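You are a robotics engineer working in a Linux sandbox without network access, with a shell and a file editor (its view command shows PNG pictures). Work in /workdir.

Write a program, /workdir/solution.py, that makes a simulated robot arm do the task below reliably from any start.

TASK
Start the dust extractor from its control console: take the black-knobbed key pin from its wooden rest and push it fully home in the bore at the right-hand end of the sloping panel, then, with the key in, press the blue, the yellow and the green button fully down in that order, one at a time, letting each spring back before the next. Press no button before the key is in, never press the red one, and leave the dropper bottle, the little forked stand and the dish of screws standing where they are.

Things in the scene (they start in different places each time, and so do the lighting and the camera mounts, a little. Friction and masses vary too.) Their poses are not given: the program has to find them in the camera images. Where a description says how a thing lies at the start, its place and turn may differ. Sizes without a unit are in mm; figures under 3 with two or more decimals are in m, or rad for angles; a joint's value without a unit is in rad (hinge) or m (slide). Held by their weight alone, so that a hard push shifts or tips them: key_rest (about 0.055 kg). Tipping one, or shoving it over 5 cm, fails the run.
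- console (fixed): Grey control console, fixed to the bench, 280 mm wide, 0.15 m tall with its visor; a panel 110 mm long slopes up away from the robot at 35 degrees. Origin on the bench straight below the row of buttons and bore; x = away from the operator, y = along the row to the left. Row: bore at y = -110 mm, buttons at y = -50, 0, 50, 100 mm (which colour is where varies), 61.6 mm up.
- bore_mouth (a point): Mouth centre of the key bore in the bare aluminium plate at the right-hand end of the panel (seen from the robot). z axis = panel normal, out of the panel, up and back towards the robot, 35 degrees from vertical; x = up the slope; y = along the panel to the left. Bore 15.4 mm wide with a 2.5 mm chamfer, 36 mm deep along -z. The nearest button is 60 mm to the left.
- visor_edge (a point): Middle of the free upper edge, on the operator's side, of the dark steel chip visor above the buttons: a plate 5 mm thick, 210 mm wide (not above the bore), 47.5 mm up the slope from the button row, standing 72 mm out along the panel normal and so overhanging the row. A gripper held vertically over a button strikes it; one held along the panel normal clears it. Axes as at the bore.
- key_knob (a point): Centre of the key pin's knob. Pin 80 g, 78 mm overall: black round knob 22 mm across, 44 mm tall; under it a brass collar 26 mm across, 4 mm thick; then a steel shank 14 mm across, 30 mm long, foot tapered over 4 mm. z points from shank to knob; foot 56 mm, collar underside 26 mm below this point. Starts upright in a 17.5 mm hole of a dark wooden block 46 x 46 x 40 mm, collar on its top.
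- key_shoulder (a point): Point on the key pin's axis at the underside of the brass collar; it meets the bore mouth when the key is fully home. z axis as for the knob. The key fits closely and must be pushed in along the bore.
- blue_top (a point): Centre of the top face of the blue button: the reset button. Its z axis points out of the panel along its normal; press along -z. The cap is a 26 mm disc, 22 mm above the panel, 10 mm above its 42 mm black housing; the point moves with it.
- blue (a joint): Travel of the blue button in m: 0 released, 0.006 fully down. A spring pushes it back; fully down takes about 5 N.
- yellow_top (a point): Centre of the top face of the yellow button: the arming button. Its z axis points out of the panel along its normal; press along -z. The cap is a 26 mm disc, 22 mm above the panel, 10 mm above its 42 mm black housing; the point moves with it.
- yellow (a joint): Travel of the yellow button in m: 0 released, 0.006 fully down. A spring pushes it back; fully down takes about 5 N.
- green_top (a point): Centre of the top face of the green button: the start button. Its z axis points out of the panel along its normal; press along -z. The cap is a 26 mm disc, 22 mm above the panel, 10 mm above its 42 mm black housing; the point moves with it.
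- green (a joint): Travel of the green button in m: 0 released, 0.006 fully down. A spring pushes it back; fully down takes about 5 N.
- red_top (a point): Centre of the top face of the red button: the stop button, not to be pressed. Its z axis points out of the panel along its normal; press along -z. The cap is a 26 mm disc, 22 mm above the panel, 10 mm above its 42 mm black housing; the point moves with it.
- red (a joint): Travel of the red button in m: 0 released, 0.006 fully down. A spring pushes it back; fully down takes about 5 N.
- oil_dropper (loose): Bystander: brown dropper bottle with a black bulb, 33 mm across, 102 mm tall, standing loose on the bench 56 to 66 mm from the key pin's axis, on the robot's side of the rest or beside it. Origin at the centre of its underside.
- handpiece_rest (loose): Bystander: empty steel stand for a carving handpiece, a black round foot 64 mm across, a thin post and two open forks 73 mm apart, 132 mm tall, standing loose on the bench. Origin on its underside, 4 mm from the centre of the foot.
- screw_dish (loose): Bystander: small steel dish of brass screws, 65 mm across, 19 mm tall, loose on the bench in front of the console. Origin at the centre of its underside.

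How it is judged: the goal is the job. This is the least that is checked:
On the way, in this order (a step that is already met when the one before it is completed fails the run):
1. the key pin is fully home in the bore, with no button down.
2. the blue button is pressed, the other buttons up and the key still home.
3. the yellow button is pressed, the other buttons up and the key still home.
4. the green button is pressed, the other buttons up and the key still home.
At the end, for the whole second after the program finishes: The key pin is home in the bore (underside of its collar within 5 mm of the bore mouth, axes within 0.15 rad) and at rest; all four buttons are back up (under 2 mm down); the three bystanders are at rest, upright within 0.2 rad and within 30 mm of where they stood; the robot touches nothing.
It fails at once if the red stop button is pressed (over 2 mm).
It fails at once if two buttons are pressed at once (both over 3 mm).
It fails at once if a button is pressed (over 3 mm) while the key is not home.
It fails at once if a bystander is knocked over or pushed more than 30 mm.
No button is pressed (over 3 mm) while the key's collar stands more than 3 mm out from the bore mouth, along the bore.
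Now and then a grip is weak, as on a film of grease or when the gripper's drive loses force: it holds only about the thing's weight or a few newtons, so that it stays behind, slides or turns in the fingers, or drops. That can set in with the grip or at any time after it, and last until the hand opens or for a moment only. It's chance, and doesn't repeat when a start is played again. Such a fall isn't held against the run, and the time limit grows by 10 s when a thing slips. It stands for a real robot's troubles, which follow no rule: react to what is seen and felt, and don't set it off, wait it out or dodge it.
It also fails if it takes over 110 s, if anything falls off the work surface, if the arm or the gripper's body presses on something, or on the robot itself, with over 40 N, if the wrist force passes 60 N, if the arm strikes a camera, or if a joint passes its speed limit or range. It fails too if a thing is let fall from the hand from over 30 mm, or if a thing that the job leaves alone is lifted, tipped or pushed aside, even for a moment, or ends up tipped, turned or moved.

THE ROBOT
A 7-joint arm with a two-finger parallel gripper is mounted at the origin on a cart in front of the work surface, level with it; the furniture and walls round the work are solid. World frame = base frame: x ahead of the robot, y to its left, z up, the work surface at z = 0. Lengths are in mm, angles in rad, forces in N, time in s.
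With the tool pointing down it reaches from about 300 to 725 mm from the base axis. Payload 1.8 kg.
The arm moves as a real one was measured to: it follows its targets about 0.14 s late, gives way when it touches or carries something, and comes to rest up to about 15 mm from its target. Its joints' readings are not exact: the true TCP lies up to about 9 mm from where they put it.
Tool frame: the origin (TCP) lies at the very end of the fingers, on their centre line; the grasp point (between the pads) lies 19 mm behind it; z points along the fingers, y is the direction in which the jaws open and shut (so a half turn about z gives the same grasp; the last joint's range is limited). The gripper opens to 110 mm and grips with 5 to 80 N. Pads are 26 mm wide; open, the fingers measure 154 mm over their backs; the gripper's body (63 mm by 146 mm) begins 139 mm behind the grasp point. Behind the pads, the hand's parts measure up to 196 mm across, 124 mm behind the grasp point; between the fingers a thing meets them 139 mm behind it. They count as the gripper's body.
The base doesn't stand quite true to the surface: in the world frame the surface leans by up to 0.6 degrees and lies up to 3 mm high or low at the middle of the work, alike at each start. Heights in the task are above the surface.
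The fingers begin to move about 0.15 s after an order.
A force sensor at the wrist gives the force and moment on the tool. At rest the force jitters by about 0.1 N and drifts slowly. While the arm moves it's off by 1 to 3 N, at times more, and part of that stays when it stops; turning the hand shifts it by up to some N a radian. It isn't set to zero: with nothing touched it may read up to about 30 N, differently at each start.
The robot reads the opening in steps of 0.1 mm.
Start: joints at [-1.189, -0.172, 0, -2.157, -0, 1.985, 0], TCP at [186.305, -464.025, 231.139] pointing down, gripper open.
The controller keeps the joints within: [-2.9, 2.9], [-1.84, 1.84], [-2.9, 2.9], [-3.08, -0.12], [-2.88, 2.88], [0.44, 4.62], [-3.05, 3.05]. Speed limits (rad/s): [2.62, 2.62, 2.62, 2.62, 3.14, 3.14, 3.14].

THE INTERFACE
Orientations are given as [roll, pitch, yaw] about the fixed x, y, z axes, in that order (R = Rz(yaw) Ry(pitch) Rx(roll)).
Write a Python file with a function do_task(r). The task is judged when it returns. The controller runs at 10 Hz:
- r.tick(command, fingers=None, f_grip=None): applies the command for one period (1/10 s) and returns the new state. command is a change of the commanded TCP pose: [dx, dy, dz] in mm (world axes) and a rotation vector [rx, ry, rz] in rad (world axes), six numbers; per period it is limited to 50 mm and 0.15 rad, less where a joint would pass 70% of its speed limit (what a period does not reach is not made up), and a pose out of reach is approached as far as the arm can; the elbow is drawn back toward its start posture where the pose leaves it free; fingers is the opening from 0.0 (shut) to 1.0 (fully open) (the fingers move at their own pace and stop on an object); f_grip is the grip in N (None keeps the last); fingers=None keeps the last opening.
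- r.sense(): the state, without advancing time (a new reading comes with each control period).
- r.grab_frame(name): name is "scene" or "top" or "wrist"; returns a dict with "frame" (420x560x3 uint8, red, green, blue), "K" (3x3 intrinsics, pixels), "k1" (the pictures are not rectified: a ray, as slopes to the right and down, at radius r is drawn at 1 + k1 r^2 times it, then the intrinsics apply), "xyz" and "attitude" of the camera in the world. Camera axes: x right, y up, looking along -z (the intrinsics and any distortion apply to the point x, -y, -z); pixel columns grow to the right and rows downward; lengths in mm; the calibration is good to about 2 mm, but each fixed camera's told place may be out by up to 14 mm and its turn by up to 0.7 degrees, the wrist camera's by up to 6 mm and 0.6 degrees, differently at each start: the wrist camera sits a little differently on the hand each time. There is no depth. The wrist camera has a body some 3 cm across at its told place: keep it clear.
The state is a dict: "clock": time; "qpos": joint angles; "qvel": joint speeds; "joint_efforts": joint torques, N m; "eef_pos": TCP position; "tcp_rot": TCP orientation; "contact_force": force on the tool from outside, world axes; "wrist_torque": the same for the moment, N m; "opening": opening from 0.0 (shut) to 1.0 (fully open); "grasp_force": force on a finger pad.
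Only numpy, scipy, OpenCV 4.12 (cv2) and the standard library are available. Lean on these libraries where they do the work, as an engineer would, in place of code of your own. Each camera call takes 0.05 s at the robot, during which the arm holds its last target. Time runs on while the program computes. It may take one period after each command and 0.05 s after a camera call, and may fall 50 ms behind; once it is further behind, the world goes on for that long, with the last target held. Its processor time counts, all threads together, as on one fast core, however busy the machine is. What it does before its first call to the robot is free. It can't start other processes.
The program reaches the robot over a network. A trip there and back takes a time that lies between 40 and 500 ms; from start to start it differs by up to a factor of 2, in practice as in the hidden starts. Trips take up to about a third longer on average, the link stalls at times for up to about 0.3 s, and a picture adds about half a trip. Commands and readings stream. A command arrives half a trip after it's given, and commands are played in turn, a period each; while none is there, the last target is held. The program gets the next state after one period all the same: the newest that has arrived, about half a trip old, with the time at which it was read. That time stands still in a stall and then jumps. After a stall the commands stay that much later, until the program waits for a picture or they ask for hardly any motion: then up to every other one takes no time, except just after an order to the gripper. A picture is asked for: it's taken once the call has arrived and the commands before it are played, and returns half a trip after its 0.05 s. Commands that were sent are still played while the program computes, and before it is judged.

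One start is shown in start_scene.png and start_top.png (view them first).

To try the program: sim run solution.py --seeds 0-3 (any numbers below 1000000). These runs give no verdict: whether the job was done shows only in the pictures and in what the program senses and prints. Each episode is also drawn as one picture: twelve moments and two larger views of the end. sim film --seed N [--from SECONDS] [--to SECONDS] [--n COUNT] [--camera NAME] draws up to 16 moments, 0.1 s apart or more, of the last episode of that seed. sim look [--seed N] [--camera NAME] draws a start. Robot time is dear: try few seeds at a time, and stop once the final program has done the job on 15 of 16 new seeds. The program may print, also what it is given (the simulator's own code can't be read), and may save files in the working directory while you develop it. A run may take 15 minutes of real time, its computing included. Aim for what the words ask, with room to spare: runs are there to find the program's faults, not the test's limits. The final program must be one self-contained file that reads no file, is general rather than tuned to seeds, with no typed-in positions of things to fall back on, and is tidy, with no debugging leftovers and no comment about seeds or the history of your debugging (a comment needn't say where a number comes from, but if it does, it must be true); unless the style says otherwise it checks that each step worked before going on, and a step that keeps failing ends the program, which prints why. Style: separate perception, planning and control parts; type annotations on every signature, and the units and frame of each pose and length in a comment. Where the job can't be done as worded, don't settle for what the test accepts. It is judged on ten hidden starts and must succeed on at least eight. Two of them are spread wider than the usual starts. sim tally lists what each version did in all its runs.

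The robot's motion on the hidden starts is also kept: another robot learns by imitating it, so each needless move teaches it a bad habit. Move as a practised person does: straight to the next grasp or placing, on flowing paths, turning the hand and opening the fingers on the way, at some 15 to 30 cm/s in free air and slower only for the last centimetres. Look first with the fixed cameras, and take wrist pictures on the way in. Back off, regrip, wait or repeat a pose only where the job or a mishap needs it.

View /workdir/start_scene.png

View /workdir/start_top.png

```bash
cd /workdir; ls -la; sim --help; sim run --help; sim look --help; sim film --help; nproc; python3 -V
```

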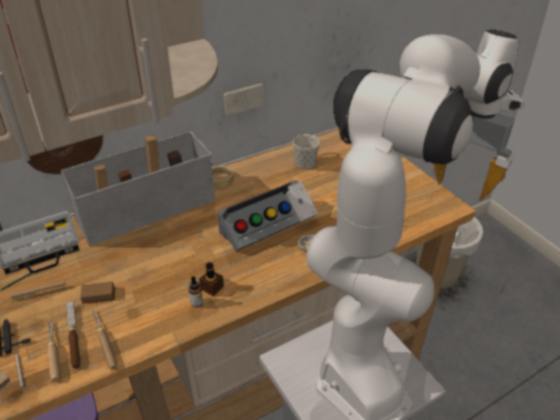

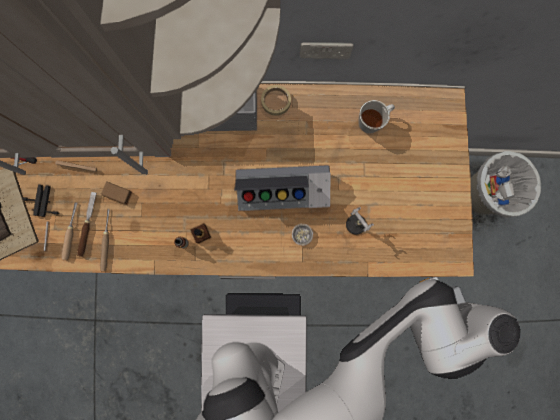

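```text
total 584
drwxr-xr-x  3 agent agent   4096 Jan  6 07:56 .
drwxr-xr-x 23 root  root    4096 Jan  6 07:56 ..
drwxr-xr-x  2 agent agent   4096 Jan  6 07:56 pics
-rw-r--r--  1 agent agent 250615 Jan  1  1970 start_scene.png
-rw-r--r--  1 agent agent 328986 Jan  1  1970 start_top.png
usage: sim [-h] {run,look,film,tally} ...

positional arguments:
  {run,look,film,tally}

options:
  -h, --help            show this help message and exit
usage: sim run [-h] [--seeds SEEDS] [--film] program

positional arguments:
  program

options:
  -h, --help     show this help message and exit
  --seeds SEEDS
  --film
usage: sim look [-h] [--seed SEED] [--camera CAMERA]

options:
  -h, --help       show this help message and exit
  --seed SEED
  --camera CAMERA
usage: sim film [-h] [--seed SEED] [--from START] [--to STOP] [--n N]
                [--camera CAMERA]

options:
  -h, --help       show this help message and exit
  --seed SEED
  --from START
  --to STOP
  --n N
  --camera CAMERA
4
Python 3.13.15
```

```bash
cd /workdir; for s in 0 1 2 3 4 5; do sim look --seed $s --camera top; done; sim look --seed 0 --camera wrist; sim look --seed 0; ls pics; sim tally
```

```text
picture: /workdir/pics/look_1.png
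picture: /workdir/pics/look_2.png
picture: /workdir/pics/look_3.png
picture: /workdir/pics/look_4.png
picture: /workdir/pics/look_5.png
picture: /workdir/pics/look_6.png
picture: /workdir/pics/look_7.png
picture: /workdir/pics/look_8.png
look_1.png
look_2.png
look_3.png
look_4.png
look_5.png
look_6.png
look_7.png
look_8.png
no runs yet
```

```bash
cd /workdir; python3 -c "
import cv2,numpy as np
ims=[cv2.imread(f'pics/look_{i}.png') for i in range(1,9)]
print([i.shape for i in ims])
cv2.imwrite('m.png',np.vstack([np.hstack(ims[0:3]),np.hstack(ims[3:6])]))
"; python3 -c "import scipy,numpy;print(scipy.__version__,numpy.__version__)"; pip list 2>/dev/null
```

View /workdir/m.png

View /workdir/pics/look_7.png

```text
[(420, 560, 3), (420, 560, 3), (420, 560, 3), (420, 560, 3), (420, 560, 3), (420, 560, 3), (420, 560, 3), (420, 560, 3)]
1.16.1 2.3.5
```

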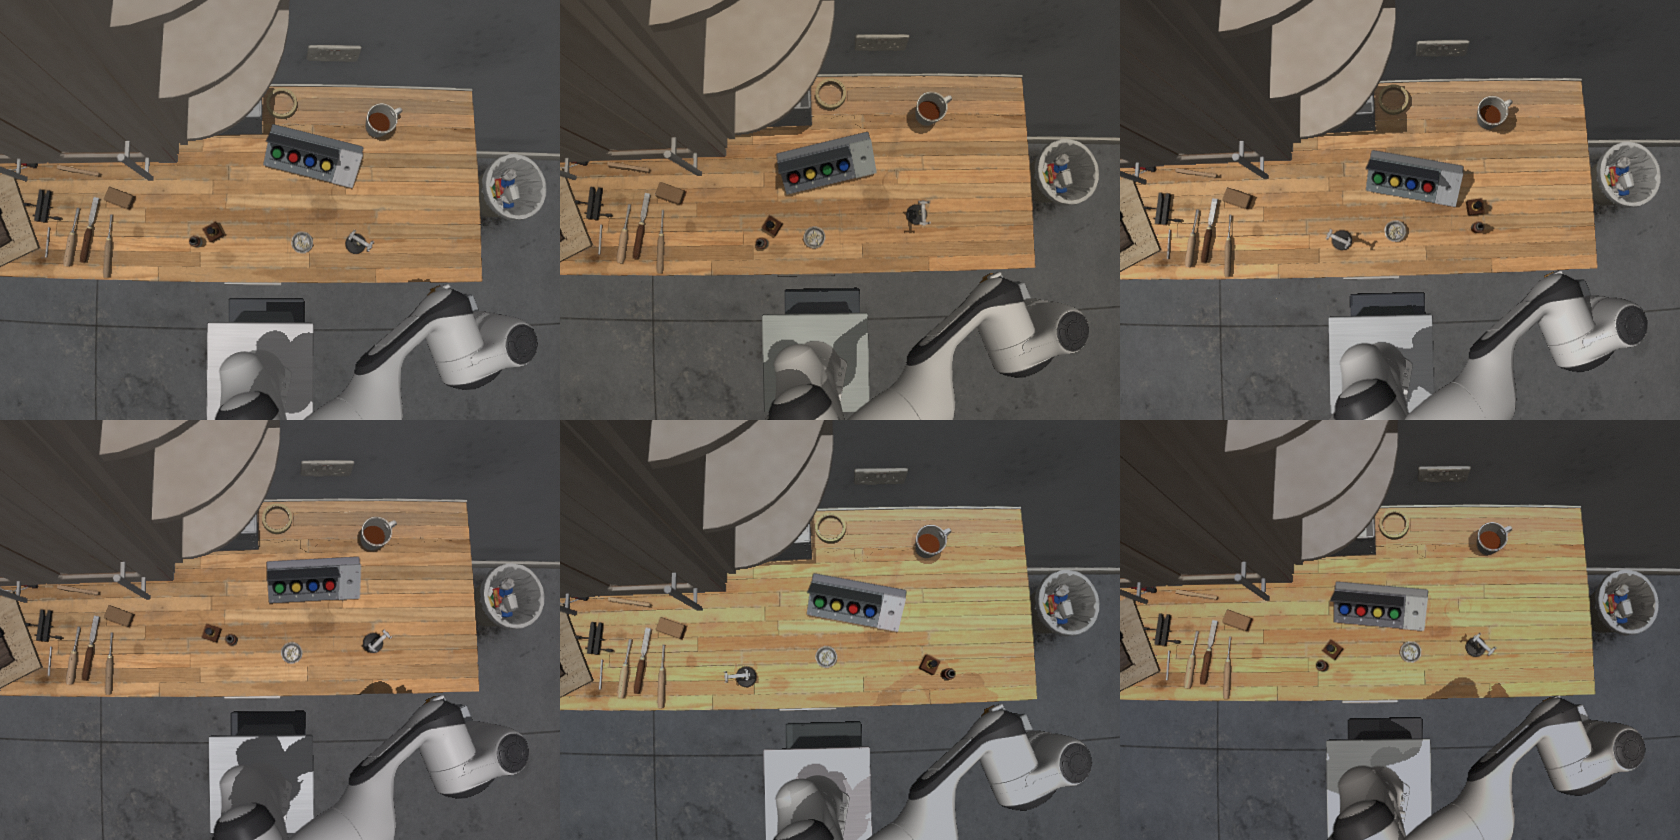

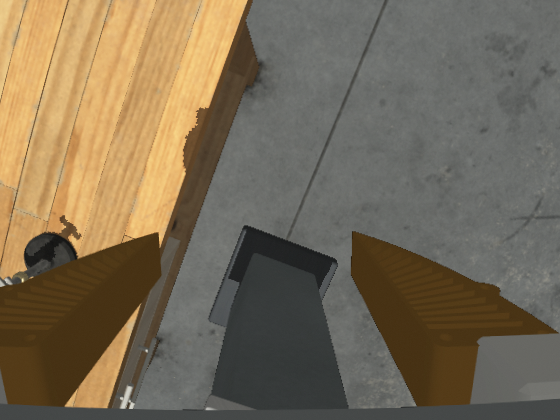

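```bash
cd /workdir; mkdir -p data; cat > probe0.py <<'E'
import pickle,time,numpy as np,os
def do_task(r):
    s=r.sense(); print(s)
    d={'s':s}
    for n in ('top','scene','wrist'):
        f=r.grab_frame(n); d[n]=f
        print(n,{k:v for k,v in f.items() if k!='frame'}, r.sense()['clock'])
    pickle.dump(d,open('data/p0_%d.pkl'%len([x for x in os.listdir('data') if x.startswith('p0_')]),'wb'))
E
sim run probe0.py --seeds 0-1; ls data pics
```

```text
seed 0: ran (3.57 s)
  peaks (forces smoothed over 0.04 s; joint_speed as a share of its limit): {'wrist_N': 0.05, 'joint_speed': 0.0}
  printed:
    {'clock': 0.0, 'qpos': array([-1.18900455e+00, -1.72435775e-01,  1.87313376e-05, -2.15720472e+00,
           -6.37945768e-08,  1.98513317e+00,  8.50444423e-06]), 'qvel': array([-0.00367107, -0.00165196, -0.00308704, -0.00024701,  0.00175995,
            0.00575376,  0.00048841]), 'joint_efforts': array([ 2.14543630e-02, -2.70660931e+01, -1.19277256e-01,  2.50598367e+01,
            7.24383448e-01,  2.61994402e+00, -2.14802188e-02]), 'eef_pos': array([ 186.27497764, -463.93324678,  231.26868103]), 'tcp_rot': array([ 3.14158938e+00, -3.64226856e-04, -1.18899458e+00]), 'contact_force': array([ 2.40748389,  4.57538373, -7.66046312]), 'wrist_torque': array([ 0.14424837, -0.01114752,  0.0373141 ]), 'grasp_force': 0.0, 'opening': 1.0004343891402716}
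    top {'K': array([[464.67906061,   0.        , 277.62947562],
           [  0.        , 464.67906061, 208.0211129 ],
           [  0.        ,   0.        ,   1.        ]]), 'k1': -0.15585114357226942, 'xyz': array([ 330.27931275,  -42.8538683 , 1415.03797097]), 'attitude': array([ 0.12250206, -0.00531417, -1.57383696])} 0.5167
    scene {'K': array([[532.95268973,   0.        , 269.95920715],
           [  0.        , 532.95268973, 202.68444194],
           [  0.        ,   0.        ,   1.        ]]), 'k1': -0.09823646433175294, 'xyz': array([-533.34394862,  497.07619694, 1040.17348011]), 'attitude': array([ 0.88153566,  0.02198232, -2.12427955])} 1.3
    wrist {'K': array([[400.31570219,   0.        , 277.6430209 ],
           [  0.        , 400.31570219, 209.78598894],
           [  0.        ,   0.        ,   1.        ]]), 'k1': -0.07693228379313193, 'xyz': array([ 198.07439911, -531.7093113 ,  452.36494846]), 'attitude': array([-2.08007008e-01,  4.54893547e-05, -2.76030213e+00])} 2.0417
seed 1: ran (3.21 s)
  peaks (forces smoothed over 0.04 s; joint_speed as a share of its limit): {'wrist_N': 0.05, 'joint_speed': 0.0}
  printed:
    {'clock': 0.0, 'qpos': array([-1.18899918e+00, -1.72430851e-01,  1.12388099e-05, -2.15721006e+00,
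            1.45389072e-06,  1.98514738e+00, -2.11483480e-06]), 'qvel': array([-0.00313232, -0.00028372,  0.00394201,  0.00294022,  0.00222242,
            0.00295723,  0.00154393]), 'joint_efforts': array([ 2.20352820e-02, -2.70617705e+01, -1.17199230e-01,  2.50649823e+01,
            7.28233955e-01,  2.62160420e+00, -2.15478989e-02]), 'eef_pos': array([ 186.27537235, -463.93541983,  231.26494302]), 'tcp_rot': array([ 3.14159206e+00, -3.68166080e-04, -1.18898658e+00]), 'contact_force': array([ 0.66703927, -4.39877974, -1.9763505 ]), 'wrist_torque': array([ 0.0118543 , -0.00640808,  0.00631181]), 'grasp_force': 0.0, 'opening': 1.0004343891402716}
    top {'K': array([[464.67906061,   0.        , 277.62947562],
           [  0.        , 464.67906061, 208.0211129 ],
           [  0.        ,   0.        ,   1.        ]]), 'k1': -0.15585114357226942, 'xyz': array([ 320.16824995,  -50.56824373, 1404.22682299]), 'attitude': array([ 0.09867725, -0.00347591, -1.58973855])} 0.425
    scene {'K': array([[532.95268973,   0.        , 269.95920715],
           [  0.        , 532.95268973, 202.68444194],
           [  0.        ,   0.        ,   1.        ]]), 'k1': -0.09823646433175294, 'xyz': array([-513.70871026,  517.77753244, 1035.1099482 ]), 'attitude': array([ 0.89125226,  0.00531057, -2.08261173])} 1.1
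    wrist {'K': array([[400.31570219,   0.        , 277.6430209 ],
           [  0.        , 400.31570219, 209.78598894],
           [  0.        ,   0.        ,   1.        ]]), 'k1': -0.07693228379313193, 'xyz': array([ 198.07549592, -531.70896584,  452.36447181]), 'attitude': array([-2.08007063e-01,  4.55396452e-05, -2.76030211e+00])} 1.7333
2 run
data:
p0_0.pkl
p0_1.pkl

pics:
look_1.png
look_2.png
look_3.png
look_4.png
look_5.png
look_6.png
look_7.png
look_8.png
```

```bash
cd /workdir; python3 -c "
import cv2,numpy as np,pickle
rows=[]
for i in range(2):
    d=pickle.load(open(f'data/p0_{i}.pkl','rb'))
    rows.append(np.hstack([d[n]['frame'][...,::-1] for n in ('top','scene','wrist')]))
cv2.imwrite('m.png',np.vstack(rows))
d=pickle.load(open(f'data/p0_0.pkl','rb'))
a=d['top']['frame'][110:290,160:400,::-1]; b=cv2.imread('pics/look_1.png')[110:290,160:400]
cv2.imwrite('m2.png',cv2.resize(np.hstack([a,b]),None,fx=4,fy=4,interpolation=cv2.INTER_CUBIC))
"
```

View /workdir/m.png

View /workdir/m2.png

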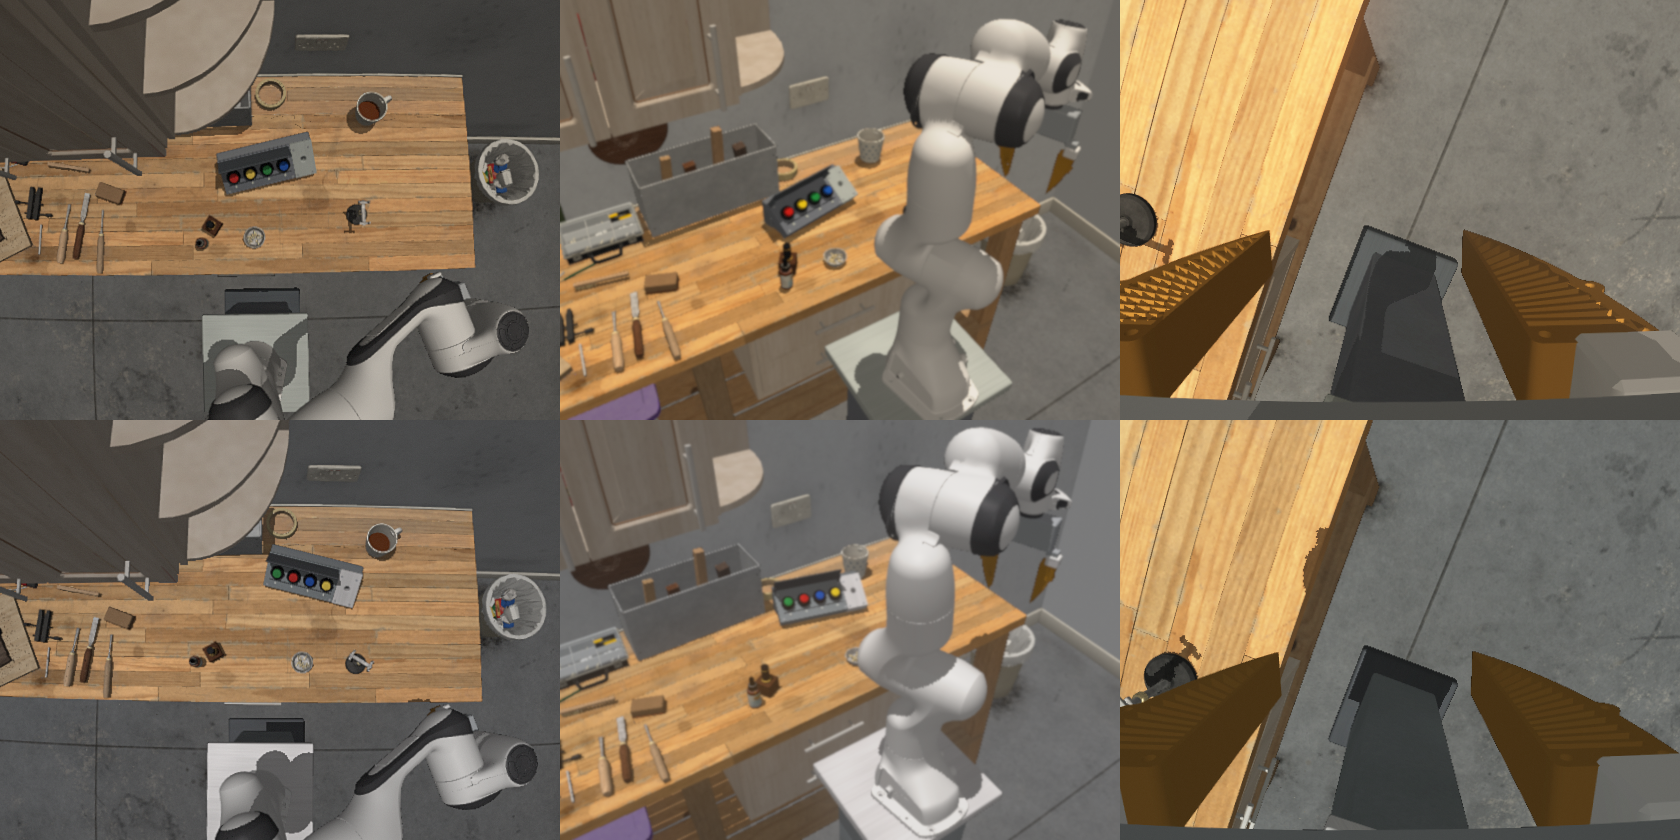

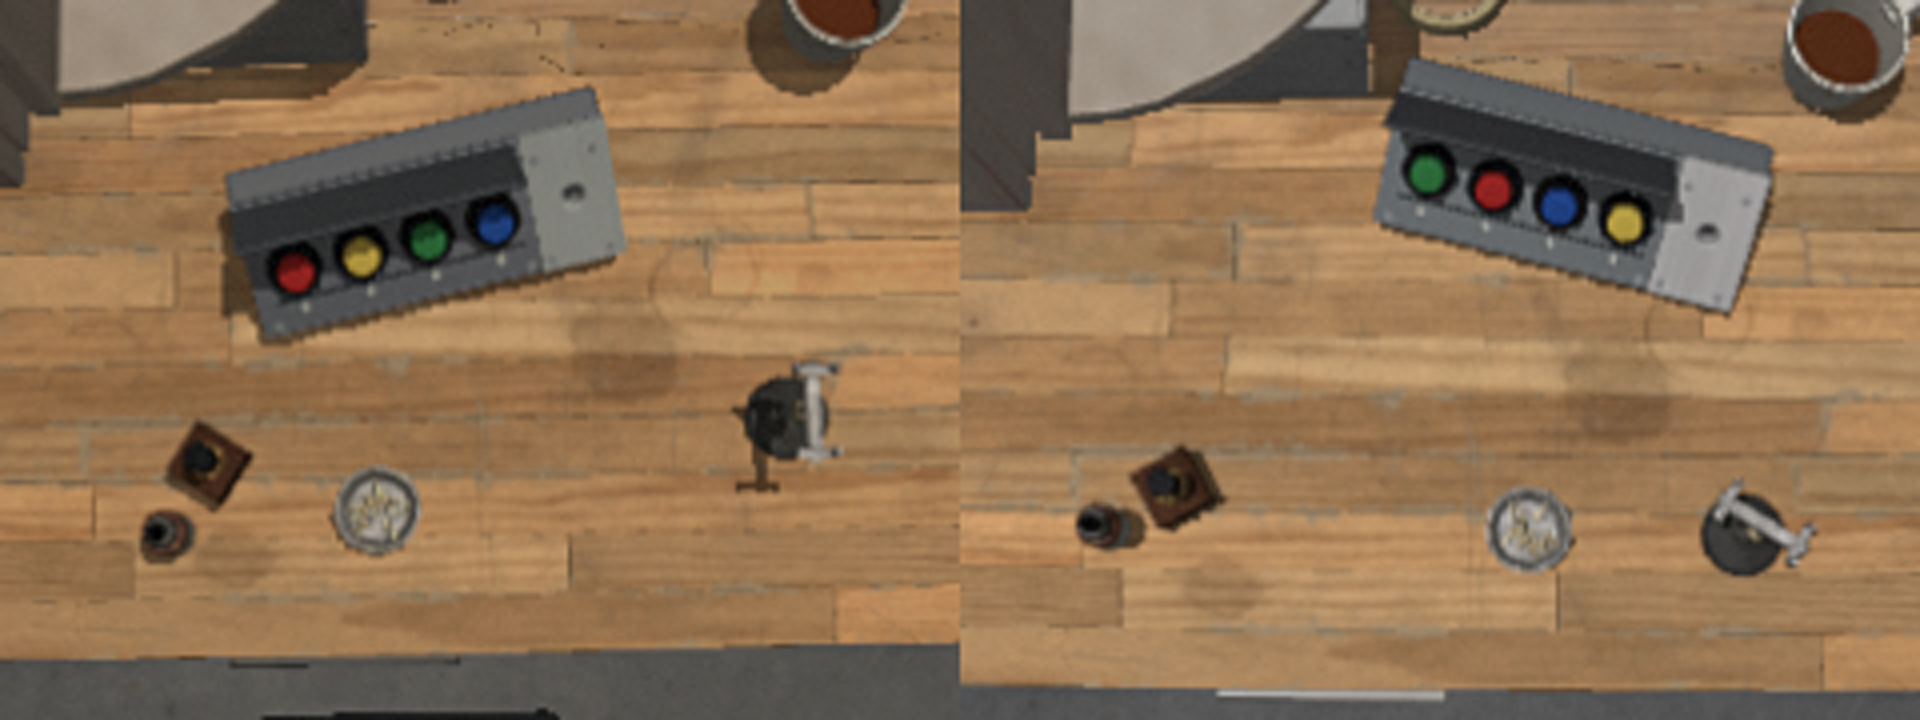

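```bash
cd /workdir; mkdir -p tops wr0; time (for s in $(seq 0 47); do p=$(sim look --seed $s --camera top | awk '{print $2}'); mv $p tops/$s.png; done); for s in $(seq 0 23); do p=$(sim look --seed $s --camera wrist | awk '{print $2}'); mv $p wr0/$s.png; done; python3 -c "
import cv2,numpy as np
ims=[cv2.imread(f'tops/{i}.png')[100:300,130:450] for i in range(48)]
cv2.imwrite('m.png',np.vstack([np.hstack(ims[i*6:i*6+6]) for i in range(8)]))
ims=[cv2.imread(f'wr0/{i}.png')[190:420,80:440] for i in range(24)]
cv2.imwrite('m2.png',np.vstack([np.hstack(ims[i*4:i*4+4]) for i in range(6)]))
"
```

View /workdir/m.png

View /workdir/m2.png

```text

real	1m29.512s
user	0m1.328s
sys	0m0.272s
```

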